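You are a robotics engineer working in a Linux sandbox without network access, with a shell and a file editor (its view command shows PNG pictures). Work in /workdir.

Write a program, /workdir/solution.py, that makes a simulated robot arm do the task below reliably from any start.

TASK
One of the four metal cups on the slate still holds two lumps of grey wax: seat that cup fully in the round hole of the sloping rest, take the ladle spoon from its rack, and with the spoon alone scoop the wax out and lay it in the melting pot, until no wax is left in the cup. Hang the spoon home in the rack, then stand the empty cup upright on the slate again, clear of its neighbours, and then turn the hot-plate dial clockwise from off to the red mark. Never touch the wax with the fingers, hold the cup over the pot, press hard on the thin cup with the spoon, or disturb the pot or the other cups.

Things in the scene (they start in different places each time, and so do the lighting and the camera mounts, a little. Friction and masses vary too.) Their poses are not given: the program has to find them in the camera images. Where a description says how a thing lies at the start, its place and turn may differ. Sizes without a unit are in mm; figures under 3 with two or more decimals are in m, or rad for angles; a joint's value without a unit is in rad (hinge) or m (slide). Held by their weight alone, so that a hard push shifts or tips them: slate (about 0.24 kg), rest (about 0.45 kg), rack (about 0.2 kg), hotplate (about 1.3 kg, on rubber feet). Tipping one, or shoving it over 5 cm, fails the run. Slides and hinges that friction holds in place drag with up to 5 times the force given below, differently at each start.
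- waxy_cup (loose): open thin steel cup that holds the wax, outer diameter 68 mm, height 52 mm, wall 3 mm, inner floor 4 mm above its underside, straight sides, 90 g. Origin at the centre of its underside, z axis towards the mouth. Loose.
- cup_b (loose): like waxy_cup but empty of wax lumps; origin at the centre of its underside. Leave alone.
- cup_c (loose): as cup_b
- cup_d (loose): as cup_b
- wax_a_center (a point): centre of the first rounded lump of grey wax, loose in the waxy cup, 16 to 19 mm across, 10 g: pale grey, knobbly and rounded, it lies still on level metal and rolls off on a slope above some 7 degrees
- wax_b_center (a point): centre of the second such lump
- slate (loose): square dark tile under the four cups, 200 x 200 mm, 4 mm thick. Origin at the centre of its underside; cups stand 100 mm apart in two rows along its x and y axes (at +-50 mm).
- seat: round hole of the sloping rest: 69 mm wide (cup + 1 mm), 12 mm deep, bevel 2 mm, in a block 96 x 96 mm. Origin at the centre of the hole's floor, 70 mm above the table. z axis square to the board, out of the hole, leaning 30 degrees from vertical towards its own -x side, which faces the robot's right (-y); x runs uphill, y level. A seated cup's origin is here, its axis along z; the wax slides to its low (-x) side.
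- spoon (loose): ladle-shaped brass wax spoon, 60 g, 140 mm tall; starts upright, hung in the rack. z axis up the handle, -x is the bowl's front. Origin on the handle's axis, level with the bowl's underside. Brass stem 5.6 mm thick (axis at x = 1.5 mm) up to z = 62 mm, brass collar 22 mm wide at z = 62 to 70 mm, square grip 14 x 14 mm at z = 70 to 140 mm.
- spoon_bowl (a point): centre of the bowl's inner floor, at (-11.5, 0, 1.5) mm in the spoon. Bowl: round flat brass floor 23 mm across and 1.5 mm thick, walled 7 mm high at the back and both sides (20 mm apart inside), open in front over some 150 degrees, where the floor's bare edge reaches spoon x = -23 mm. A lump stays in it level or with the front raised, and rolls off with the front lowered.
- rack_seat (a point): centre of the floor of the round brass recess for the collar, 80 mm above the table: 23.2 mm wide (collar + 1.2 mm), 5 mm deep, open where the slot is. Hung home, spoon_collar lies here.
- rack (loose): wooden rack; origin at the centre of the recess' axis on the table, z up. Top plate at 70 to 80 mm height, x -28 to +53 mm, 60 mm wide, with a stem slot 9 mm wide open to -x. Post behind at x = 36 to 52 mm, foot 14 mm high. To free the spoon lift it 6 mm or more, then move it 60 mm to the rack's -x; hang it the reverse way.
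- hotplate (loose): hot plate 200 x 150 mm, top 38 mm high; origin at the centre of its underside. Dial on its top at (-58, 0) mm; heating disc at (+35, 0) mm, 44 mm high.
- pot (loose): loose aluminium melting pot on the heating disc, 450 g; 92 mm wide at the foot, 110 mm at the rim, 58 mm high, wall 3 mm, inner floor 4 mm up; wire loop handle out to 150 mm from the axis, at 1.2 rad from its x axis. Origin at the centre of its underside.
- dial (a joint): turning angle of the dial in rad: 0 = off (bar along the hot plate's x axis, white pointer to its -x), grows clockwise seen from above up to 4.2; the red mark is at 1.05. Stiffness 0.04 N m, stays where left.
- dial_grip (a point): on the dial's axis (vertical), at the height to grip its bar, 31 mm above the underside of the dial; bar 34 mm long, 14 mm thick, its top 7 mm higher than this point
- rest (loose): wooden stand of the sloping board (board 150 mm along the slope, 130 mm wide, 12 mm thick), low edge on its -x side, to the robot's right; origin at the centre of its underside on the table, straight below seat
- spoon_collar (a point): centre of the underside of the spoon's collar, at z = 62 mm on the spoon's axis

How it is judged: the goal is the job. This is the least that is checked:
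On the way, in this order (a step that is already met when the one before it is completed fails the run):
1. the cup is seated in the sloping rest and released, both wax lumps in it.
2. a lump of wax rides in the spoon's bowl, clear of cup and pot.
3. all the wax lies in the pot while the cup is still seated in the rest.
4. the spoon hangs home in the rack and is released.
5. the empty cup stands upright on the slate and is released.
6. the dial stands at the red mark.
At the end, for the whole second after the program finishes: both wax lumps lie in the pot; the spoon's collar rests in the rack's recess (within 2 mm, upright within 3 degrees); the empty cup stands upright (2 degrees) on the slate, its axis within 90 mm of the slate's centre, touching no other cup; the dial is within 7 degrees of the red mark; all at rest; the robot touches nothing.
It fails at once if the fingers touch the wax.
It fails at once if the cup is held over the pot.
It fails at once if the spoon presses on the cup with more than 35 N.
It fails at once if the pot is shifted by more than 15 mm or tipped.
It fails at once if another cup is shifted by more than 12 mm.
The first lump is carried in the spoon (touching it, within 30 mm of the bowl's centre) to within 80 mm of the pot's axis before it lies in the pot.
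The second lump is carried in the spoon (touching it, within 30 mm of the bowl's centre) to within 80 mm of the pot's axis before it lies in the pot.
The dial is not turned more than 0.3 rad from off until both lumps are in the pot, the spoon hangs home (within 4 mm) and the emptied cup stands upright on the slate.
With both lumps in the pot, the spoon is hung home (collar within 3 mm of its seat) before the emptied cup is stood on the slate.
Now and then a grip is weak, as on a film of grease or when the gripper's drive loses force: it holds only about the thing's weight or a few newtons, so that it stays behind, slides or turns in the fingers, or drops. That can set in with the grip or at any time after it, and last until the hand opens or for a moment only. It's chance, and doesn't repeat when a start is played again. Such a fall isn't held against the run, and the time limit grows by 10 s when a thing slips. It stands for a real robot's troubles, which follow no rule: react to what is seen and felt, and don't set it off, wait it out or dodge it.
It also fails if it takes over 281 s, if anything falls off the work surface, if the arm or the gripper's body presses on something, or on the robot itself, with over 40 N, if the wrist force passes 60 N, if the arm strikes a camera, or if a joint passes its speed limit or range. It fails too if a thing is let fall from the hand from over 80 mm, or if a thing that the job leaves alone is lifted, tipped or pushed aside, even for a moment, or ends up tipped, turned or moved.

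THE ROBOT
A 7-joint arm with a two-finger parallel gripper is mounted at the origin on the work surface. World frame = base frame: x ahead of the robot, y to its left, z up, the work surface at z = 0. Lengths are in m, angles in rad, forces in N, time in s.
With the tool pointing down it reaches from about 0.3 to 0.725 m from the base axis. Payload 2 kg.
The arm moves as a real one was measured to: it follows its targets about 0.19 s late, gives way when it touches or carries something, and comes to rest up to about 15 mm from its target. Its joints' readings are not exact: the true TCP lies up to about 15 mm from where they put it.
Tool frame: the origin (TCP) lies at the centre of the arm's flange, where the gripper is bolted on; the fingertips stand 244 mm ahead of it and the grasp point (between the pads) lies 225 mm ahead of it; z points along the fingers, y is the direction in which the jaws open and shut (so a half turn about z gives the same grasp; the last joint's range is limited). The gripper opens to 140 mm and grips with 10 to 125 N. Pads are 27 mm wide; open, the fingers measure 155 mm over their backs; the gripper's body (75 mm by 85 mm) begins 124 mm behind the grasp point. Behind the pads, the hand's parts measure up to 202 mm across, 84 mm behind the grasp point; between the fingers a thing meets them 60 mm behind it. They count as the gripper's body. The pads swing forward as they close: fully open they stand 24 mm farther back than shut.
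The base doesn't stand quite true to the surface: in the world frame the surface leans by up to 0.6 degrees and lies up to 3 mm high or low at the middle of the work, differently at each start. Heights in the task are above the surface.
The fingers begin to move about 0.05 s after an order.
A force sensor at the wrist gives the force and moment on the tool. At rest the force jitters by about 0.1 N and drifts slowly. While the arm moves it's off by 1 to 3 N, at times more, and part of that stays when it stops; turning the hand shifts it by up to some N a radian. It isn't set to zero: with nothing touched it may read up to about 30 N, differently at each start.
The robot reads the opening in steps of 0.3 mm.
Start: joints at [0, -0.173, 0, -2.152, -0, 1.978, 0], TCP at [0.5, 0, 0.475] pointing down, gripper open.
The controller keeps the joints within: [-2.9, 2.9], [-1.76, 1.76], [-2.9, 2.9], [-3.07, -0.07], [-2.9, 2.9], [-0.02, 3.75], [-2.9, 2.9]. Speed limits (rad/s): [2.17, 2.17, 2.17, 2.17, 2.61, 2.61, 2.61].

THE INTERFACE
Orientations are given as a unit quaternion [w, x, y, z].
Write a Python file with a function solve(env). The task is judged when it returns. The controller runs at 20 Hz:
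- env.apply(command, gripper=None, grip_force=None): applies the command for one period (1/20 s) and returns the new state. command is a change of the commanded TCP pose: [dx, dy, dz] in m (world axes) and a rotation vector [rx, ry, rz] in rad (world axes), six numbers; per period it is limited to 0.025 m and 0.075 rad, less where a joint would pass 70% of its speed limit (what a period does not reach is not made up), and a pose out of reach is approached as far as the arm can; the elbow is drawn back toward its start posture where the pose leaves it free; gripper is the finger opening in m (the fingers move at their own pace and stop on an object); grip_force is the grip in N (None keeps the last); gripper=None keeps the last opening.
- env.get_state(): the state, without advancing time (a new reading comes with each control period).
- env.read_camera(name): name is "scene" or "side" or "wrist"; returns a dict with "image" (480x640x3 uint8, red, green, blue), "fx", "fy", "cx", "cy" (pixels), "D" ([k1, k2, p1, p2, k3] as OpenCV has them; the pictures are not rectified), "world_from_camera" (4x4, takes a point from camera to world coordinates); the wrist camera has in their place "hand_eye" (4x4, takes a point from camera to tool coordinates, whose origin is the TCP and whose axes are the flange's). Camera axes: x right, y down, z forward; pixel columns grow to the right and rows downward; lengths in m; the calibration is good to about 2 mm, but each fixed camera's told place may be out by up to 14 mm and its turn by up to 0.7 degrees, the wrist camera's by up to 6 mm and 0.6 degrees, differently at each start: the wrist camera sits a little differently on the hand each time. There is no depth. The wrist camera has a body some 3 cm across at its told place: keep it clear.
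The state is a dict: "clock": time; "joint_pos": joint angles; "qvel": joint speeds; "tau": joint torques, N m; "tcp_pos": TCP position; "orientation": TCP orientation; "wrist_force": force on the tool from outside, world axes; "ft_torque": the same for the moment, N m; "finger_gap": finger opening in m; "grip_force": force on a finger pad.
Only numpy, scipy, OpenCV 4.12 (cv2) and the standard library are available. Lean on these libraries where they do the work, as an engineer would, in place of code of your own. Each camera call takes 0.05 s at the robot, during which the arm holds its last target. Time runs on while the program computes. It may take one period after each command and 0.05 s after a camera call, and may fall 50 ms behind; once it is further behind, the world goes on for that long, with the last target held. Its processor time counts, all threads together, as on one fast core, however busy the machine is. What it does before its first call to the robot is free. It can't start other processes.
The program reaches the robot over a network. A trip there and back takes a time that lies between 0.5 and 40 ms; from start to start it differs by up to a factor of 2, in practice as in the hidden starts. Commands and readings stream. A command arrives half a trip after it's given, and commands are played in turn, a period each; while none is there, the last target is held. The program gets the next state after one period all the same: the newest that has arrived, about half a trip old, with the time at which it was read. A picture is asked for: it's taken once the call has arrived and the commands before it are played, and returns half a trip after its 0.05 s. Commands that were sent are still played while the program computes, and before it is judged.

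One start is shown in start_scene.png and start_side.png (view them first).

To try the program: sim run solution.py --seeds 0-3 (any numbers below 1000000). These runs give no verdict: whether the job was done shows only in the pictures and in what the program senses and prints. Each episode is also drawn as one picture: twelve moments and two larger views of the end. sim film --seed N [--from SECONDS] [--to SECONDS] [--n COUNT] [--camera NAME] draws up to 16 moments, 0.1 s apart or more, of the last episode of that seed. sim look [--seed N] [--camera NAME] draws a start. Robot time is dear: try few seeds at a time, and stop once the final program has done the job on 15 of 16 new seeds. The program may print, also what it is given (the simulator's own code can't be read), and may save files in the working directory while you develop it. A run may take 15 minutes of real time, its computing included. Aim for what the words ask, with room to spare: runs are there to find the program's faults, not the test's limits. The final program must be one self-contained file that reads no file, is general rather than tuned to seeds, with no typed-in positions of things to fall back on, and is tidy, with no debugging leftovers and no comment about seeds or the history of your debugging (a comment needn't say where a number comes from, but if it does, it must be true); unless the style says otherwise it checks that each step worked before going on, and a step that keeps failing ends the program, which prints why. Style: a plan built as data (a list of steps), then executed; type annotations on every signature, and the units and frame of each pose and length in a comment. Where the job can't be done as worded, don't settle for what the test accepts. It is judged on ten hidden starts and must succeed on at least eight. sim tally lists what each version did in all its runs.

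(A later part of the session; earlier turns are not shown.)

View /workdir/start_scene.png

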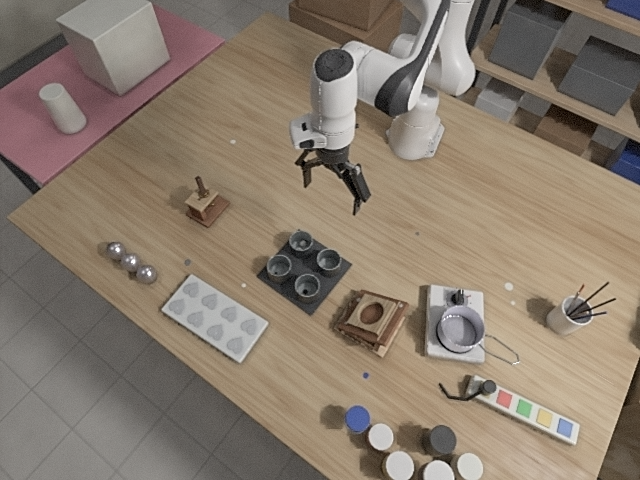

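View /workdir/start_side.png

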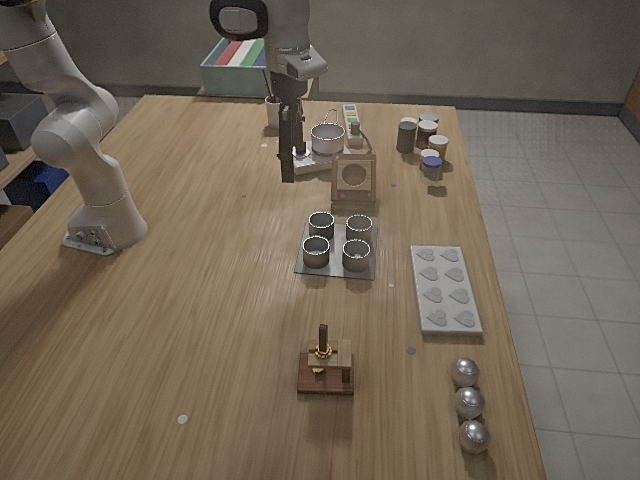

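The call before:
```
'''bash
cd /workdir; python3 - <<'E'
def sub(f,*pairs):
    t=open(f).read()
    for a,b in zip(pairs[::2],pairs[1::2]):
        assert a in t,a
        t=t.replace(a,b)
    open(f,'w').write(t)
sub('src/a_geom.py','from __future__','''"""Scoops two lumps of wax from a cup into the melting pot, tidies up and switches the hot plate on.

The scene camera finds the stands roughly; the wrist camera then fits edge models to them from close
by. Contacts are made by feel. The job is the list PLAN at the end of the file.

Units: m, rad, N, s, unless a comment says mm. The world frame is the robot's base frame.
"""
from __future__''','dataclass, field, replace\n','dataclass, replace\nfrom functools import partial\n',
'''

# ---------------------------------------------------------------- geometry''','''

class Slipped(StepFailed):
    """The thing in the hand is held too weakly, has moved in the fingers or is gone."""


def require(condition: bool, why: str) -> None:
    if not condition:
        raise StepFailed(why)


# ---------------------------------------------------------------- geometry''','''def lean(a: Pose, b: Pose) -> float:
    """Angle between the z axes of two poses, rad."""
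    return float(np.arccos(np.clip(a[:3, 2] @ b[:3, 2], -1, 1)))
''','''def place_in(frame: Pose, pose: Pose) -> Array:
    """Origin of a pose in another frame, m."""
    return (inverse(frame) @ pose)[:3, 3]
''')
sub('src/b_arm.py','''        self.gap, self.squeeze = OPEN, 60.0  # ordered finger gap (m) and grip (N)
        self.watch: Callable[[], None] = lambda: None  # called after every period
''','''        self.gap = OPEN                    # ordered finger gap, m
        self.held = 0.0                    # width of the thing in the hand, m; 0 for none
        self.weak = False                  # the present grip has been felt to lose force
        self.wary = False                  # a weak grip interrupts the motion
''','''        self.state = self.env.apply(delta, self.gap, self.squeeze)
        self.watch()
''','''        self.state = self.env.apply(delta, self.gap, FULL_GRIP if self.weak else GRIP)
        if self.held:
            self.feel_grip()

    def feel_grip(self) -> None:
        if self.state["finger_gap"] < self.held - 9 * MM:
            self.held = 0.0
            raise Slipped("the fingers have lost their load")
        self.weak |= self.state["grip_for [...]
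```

```text
seed 6: ran (185.46 s, 3.28 s of it while the program computed)
  peaks (forces smoothed over 0.04 s; joint_speed as a share of its limit): {'wrist_N': 6.62, 'joint_speed': 0.51}
  printed:
    138.6 s: hang the spoon in the rack: the spoon hangs 5.3 mm from home
    168.2 s: hang the spoon in the rack: the spoon hangs 4.4 mm from home
    183.9 s: hang the spoon in the rack: the spoon has moved in the fingers
    Stopping: could not hang the spoon in the rack in 3 tries.
    KEY 1.02249
seed 7: ran (171.12 s, 2.67 s of it while the program computed)
  peaks (forces smoothed over 0.04 s; joint_speed as a share of its limit): {'wrist_N': 6.68, 'joint_speed': 0.45}
  printed:
    21.5 s: seat the cup in the rest: the grip has lost its force
    Done after 170 s.
    KEY 0.99521
seed 6 drawn, picture: /workdir/pics/film_46_6.png
seed 7 drawn, picture: /workdir/pics/film_46_7.png
2 run

== 6
0.0 STEP survey the table
0.0 STEP calibrate the wrist camera
3.3 fingers [0.11 1.85 5.3 ] yaw 0.1 pitch 0.0 share 1.00
3.3 STEP find the hot plate
6.5 HOTPLATE [571.86 337.74   6.48] yaw 5.8 pitch -0.2 share 0.97
6.5 STEP find the seat
10.0 EMPTY_SEAT [578.05 140.47  70.09] yaw 88.6 pitch -1.1 share 0.89
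11.9 EMPTY_SEAT [576.72 141.96  70.51] yaw 88.9 pitch -1.2 share 0.89
12.7 STEP find the waxy cup
14.2 SLATE [564.01 -68.39   2.98] yaw -1.4 pitch -0.8 share 0.97
14.2 lumps [-2. 12.] 0.50 [ -1.5 -13.5] 0.46
14.2 lumps [-12.    1.5] 0.14 [ 8. -3.] 0.13
14.2 lumps [-8.5 -6.5] 0.11 [-1.5  7. ] 0.06
14.2 lumps [ -9.  -17.5] 0.22 [4.5 3.5] 0.19
14.2 STEP seat the cup in the rest
16.6 CUP [ 509.84 -115.6     6.2 ] yaw 88.9 pitch -0.8 share 1.00
19.0 CUP [ 509.98 -114.3     6.26] yaw 88.9 pitch -0.8 share 0.79
20.0 CUP [  0.34   0.85 -39.42] yaw 0.1 pitch 0.0 share 0.79
24.1 CUP [  0.35   1.07 -39.57] yaw 0.1 pitch 0.0 share 0.72
26.9 press_cup_in [-0.99 -3.52  9.78]
29.9 press_cup_in [-3.84 -2.46 10.  ]
33.3 press_cup_in [ 3.8  -1.46 -2.9 ]
34.0 FILLED_SEAT [578.75 145.54  70.43] yaw 88.6 pitch -1.6 share 0.82
34.0 CUP [578.58 147.26  69.04] yaw 88.6 pitch -1.6 share 0.93
34.0 cup_is_seated [ 0.82  0.24 -2.04]
36.3 FILLED_SEAT [580.62 144.17  70.72] yaw 88.3 pitch -1.7 share 0.91
36.3 lumps [-21.   2.] 0.45 [-14. -15.] 0.43
36.3 STEP take the spoon
39.9 RACK_WITH_SPOON [ 480.3  -450.93    3.75] yaw 17.9 pitch 0.6 share 0.90
41.3 RACK_WITH_SPOON [ 480.93 -450.22    1.87] yaw 17.9 pitch 0.4 share 0.88
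42.6 RACK_WITH_SPOON [ 481.39 -447.77    3.85] yaw 18.1 pitch 0.1 share 0.91
42.6 RACK [ 481.56 -447.62    3.85] yaw 18.1 pitch 0.1 share 0.89
42.6 HUNG_HANDLE [ 480.94 -447.87    3.9 ] yaw 14.7 pitch 0.2 share 1.00
42.6 sight_hung_spoon 0.0
46.1 handle_height -5.5
48.3 handle_height -5.0
48.4 RACK [ 481.69 -447.59    3.85] yaw 18.3 pitch 0.1 share 0.97
51.2 HELD_SPOON [-0.   -0.33 -2.63] yaw 0.0 pitch -0.5 share 0.74
51.2 STEP move the first lump to the pot
56.6 FILLED_SEAT [581.   141.84  69.86] yaw 88.1 pitch -1.8 share 0.89
56.6 lumps [-21.   2.] 0.45 [-13.5 -15. ] 0.39
56.6 HELD_SPOON [-0.    0.04 -2.73] yaw -0.0 pitch -0.6 share 0.84
61.2 FILLED_SEAT [578.86 143.87  69.1 ] yaw 88.4 pitch -1.6 share 0.88
61.2 BOWL [580.08 143.58  79.89] yaw 88.0 pitch -2.0 share 0.90
61.2 touch_floor [ -0.33   0.43 100.84]
64.1 slide_under [-20.88   0.79   4.08]
80.7 STEP move the second lump to the pot
84.2 FILLED_SEAT [580.64 142.76  69.93] yaw 88.2 pitch -1.7 share 0.88
84.2 lumps [-21.   -0.5] 0.43 [-2.5  6.5] 0.18
84.2 HELD_SPOON [-0.    0.04 -5.  ] yaw -0.0 pitch -0.9 share 0.64
89.9 FILLED_SEAT [578.65 142.76  69.34] yaw 88.2 pitch -1.5 share 0.72
89.9 BOWL [581.1  138.78  76.89] yaw 87.7 pitch -2.1 share 0.97
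89.9 touch_floor [  0.12   0.22 100.87]
92.8 slide_under [-20.85   0.28   3.62]
109.1 STEP see that the cup is empty
112.6 FILLED_SEAT [580.57 141.88  70.02] yaw 88.2 pitch -1.7 share 0.91
112.6 lumps [-3.  10.5] 0.12 [-21.5   8.5] 0.09
112.6 STEP hang the spoon in the rack
117.6 HELD_SPOON [-0.   -0.44 -2.74] yaw 0.0 pitch -0.4 share 0.74
123.6 RACK [ 483.13 -449.02    3.89] yaw 19.5 pitch 0.1 share 0.85
135.3 seat_collar [-9.92 -4.14  4.77]
137.6 RACK_WITH_SPOON [ 483.13 -451.96   -0.72] yaw 20.6 pitch -0.5 share 0.79
137.6 RACK [ 483.18 -451.64   -0.72] yaw 20.5 pitch -0.5 share 0.80
137.6 HUNG_HANDLE [ 477.72 -454.15   -0.66] yaw 20.7 pitch -0.5 share 1.00
137.6 sight_hung_spoon 5.34
141.7 RACK_WITH_SPOON [ 482.59 -454.55    2.14] yaw 20.4 pitch -0.5 share 0.75
143.7 RACK_WITH_SPOON [ 482.96 -453.98    0.49] yaw 20.3 pitch 0.1 share 0.66
145.8 RACK_WITH_SPOON [ 482.79 -451.65    1.28] yaw 20.9 pitch -0.8 share 0.77
145.8 RACK [ 482.85 -451.17    1.29] yaw 20.4 pitch -0.8 share 0.82
145.8 HUNG_HANDLE [ 477.56 -453.79    1.27] yaw 20.6 pitch -0.8 share 1.00
145.8 sight_hung_spoon 5.23
149.2 handle_height -5.5
151.3 handle_height -6.0
151.5 RACK [ 479.23 -457.94    1.34] yaw 22.5 pitch -0.9 share 0.92
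154.2 HELD_SPOON [-0.   -0.13 -2.87] yaw 0.0 pitch -0.8 share 0.74
154.9 HELD_SPOON [-0.   -0.12 -2.69] yaw 0.0 pitch -0.8 share 0.78
160.9 RACK [ 477.1  -445.41    3.8 ] yaw 19.0 pitch 0.1 share 0.23
164.7 seat_collar [-18.56  -3.94 -12.37]
167.2 RACK_WITH_SPOON [ 480.92 -460.1     1.38] yaw 18.8 pitch -0.7 share 0.51
167.2 RACK [ 476.76 -461.34    1.38] yaw 18.3 pitch -0.7 share 0.54
167.2 HUNG_HANDLE [ 478.09 -457.61    1.3 ] yaw 16.8 pitch -0.7 share 0.70
167.2 sight_hung_spoon 4.44
171.3 RACK_WITH_SPOON [ 505.29 -454.24   -0.21] yaw 18.3 pitch -1.6 share 0.70
173.2 RACK_WITH_SPOON [ 507.96 -452.96   -1.53] yaw 18.4 pitch -3.1 share 0.76
175.3 RACK_WITH_SPOON [ 508.55 -450.64    1.55] yaw 18.4 pitch -3.5 share 0.66
175.3 RACK [ 508.81 -450.57    1.6 ] yaw 18.4 pitch -3.5 share 0.77
175.3 HUNG_HANDLE [ 502.4  -460.56    1.51] yaw 21.3 pitch -3.6 share 0.73
175.3 sight_hung_spoon 11.33
178.7 handle_height -11.0
180.9 handle_height -12.5
181.1 RACK [ 511.04 -449.4     1.52] yaw 18.7 pitch -3.5 share 0.69
183.9 HELD_SPOON [  0.     0.02 -29.13] yaw -0.0 pitch -9.7 share 0.18
== 7
0.0 STEP survey the table
0.0 STEP calibrate the wrist camera
3.3 fingers [ 0.19 -1.05  2.21] yaw 0.2 pitch -0.0 share 1.00
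3.3 STEP find the hot plate
6.2 HOTPLATE [497.52 315.5    7.7 ] yaw -12.0 pitch -0.3 share 1.00
6.2 STEP find the seat
10.3 EMPTY_SEAT [692.15 102.62  71.38] yaw 90.1 pitch -0.8 share 0.90
12.3 EMPTY_SEAT [691.02 104.28  71.67] yaw 90.5 pitch -0.6 share 0.76
13.2 STEP find the waxy cup
15.2 SLATE [485.24 -93.39   1.51] yaw -2.5 pitch -1.0 share 0.99
15.2 lumps [ 7. 13.] 0.54 [ -6.5 -13. ] 0.52
15.2 lumps [ 6.  -3.5] 0.11 [11.  10.5] 0.09
15.2 lumps [-8.   3.5] 0.17 [ -3.5 -17. ] 0.13
15.2 lumps [6. 1.] 0.25 [ -1. -15.] 0.17
15.2 STEP seat the cup in the rest
17.8 CUP [ 430.63 -139.62    3.12] yaw 90.5 pitch -1.0 share 0.99
21.3 CUP [ 430.85 -138.77    3.17] yaw 90.5 pitch -1.0 share 0.90
26.0 CUP [ 432.31 -142.78    2.14] yaw 90.5 pitch -1.0 share 1.00
28.1 CUP [ 430.82 -139.59    3.14] yaw 90.5 pitch -1.0 share 1.00
31.4 CUP [ 430.87 -138.44    3.09] yaw 90.5 pitch -1.0 share 0.88
32.4 CUP [  0.95   0.11 -39.22] yaw -0.0 pitch -0.0 share 0.90
37.3 CUP [  1.05   0.27 -39.19] yaw -0.0 pitch -0.0 share 0.83
41.5 press_cup_in [ 0.56 -0.65 -2.25]
42.2 FILLED_SEAT [691.92 104.84  71.07] yaw 90.6 pitch -0.4 share 0.72
42.2 CUP [691.58 106.53  69.87] yaw 90.6 pitch -0.4 share 0.93
42.2 cup_is_seated [ 0.88  0.34 -1.89]
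44.5 FILLED_SEAT [693.74 103.21  71.67] yaw 90.4 pitch -0.9 share 0.93
44.5 lumps [-16.5 -12.5] 0.47 [-21.5   5. ] 0.42
44.5 STEP take the spoon
48.2 RACK_WITH_SPOON [ 583.4  -370.01   -3.96] yaw -0.3 pitch -0.3 share 0.84
49.6 RACK_WITH_SPOON [ 583.09 -368.42   -1.26] yaw 0.0 pitch -0.6 share 0.79
50.8 RACK_WITH_SPOON [ 583.17 -366.22    0.11] yaw 0.1 pitch -0.8 share 0.82
50.8 RACK [ 583.23 -365.88    0.09] yaw 0.1 pitch -0.8 share 0.93
50.8 HUNG_HANDLE [ 582.72 -366.4     0.08] yaw -3.7 pitch -0.7 share 0.77
50.8 sight_hung_spoon 0.0
53.0 handle_height -3.5
55.2 handle_height -4.0
55.4 RACK [ 583.61 -365.87    0.11] yaw 0.0 pitch -0.8 share 0.82
58.2 HELD_SPOON [ 0.   -0.21 -1.86] yaw 0.0 pitch -0.2 share 0.78
58.2 STEP move the first lump to the pot
63.1 FILLED_SEAT [693.47 102.26  69.86] yaw 90.2 pitch -1.0 share 0.77
63.1 lumps [-20.5   4.5] 0.45 [-16. -13.] 0.42
63.1 HELD_SPOON [-0.    0.1  -2.66] yaw -0.0 pitch -0.3 share 0.74
67.9 FILLED_SEAT [692.03 102.24  69.68] yaw 90.3 pitch -0.9 share 0.72
67.9 BOWL [688.04 101.23  78.96] yaw 90.2 pitch -1.1 share 0.72
67.9 touch_floor [ 1.17 -0.55 99.61]
70.8 slide_under [-19.12   4.63   3.77]
87.9 STEP move the second lump to the pot
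90.9 FILLED_SEAT [693.66 102.54  71.18] yaw 90.4 pitch -1.2 share 0.85
90.9 lumps [-20.5   0.5] 0.44 [-4.5 10.5] 0.14
90.9 HELD_SPOON [-0.    0.04 -3.19] yaw 0.0 pitch -0.1 share 0.72
96.3 FILLED_SEAT [692.09 103.6   70.83] yaw 90.5 pitch -1.0 share 0.75
96.3 BOWL [696.16 104.6   83.47] yaw 90.6 pitch -1.4 share 0.75
96.3 touch_floor [ 0.75  0.04 99.2 ]
99.3 slide_under [-20.49  -0.04   3.89]
116.0 STEP see that the cup is empty
119.1 FILLED_SEAT [693.3  104.12  70.87] yaw 90.4 pitch -1.2 share 0.85
119.1 lumps [-7.   2.5] 0.12 [-20.5  -6.5] 0.04
119.1 STEP hang the spoon in the rack
123.5 HELD_SPOON [ 0.   -0.2  -1.82] yaw 0.0 pitch -0.2 share 0.80
128.9 RACK [ 582.63 -366.39    0.12] yaw 0.1 pitch -0.8 share 0.80
132.1 seat_collar [-0.46 -0.53 -0.03]
133.8 RACK_WITH_SPOON [ 582.72 -367.17   -0.08] yaw 0.6 pitch -1.0 share 0.91
133.8 RACK [ 582.87 -366.95   -0.06] yaw 0.3 pitch -1.0 share 0.93
133.8 HUNG_HANDLE [ 582.68 -367.19   -0.08] yaw 0.5 pitch -1.0 share 1.00
133.8 sight_hung_spoon 0.42
134.8 STEP stand the cup on the slate
140.1 CUP [692.39 105.81  69.08] yaw 90.4 pitch -1.2 share 0.96
142.7 CUP [692.73 106.94  69.93] yaw 90.4 pitch -1.2 share 0.86
143.6 CUP [  2.27   0.3  -40.62] yaw -0.0 pitch -0.0 share 0.88
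152.9 CUP [ 436.37 -146.04    3.42] yaw 90.5 pitch -1.0 share 1.00
152.9 STEP turn the dial to the red mark
158.1 HOTPLATE [496.02 316.24   7.67] yaw -11.9 pitch -0.7 share 1.00
158.1 POINTER [437.32 328.12  44.98] yaw -11.6 pitch -0.7 share 1.00
158.1 sight_dial -0.4
159.6 POINTER [436.88 329.81  44.98] yaw -11.6 pitch -0.7 share 1.00
169.6 HOTPLATE [495.52 316.73   7.67] yaw -12.0 pitch -0.9 share 1.00
169.6 POINTER [437.74 329.4   44.79] yaw -71.5 pitch -0.4 share 1.00
169.6 sight_dial 59.6
6 peaks 
    18.6:58N/64.8 33.6:0N/68.9 45.7:58N/13.0 135.4:0N/17.1 148.8:55N/13.3 164.8:0N/17.4 178.3:57N/12.3
7 peaks 20.8:9 30.9:10 142.2:12
    20.9:61N/64.8 21.5:15N/66.4 21.5:6N/66.7 22.7:0N/67.3 31.0:61N/64.8 41.8:36N/65.7 41.8:0N/76.8 52.5:58N/13.9 54.9:61N/13.0 132.2:14N/13.9 132.3:0N/25.0 142.3:61N/64.8 150.2:37N/65.7 150.3:0N/76.8 161.8:54N/11.4 165.8:40N/12.3 165.9:0N/23.1
```

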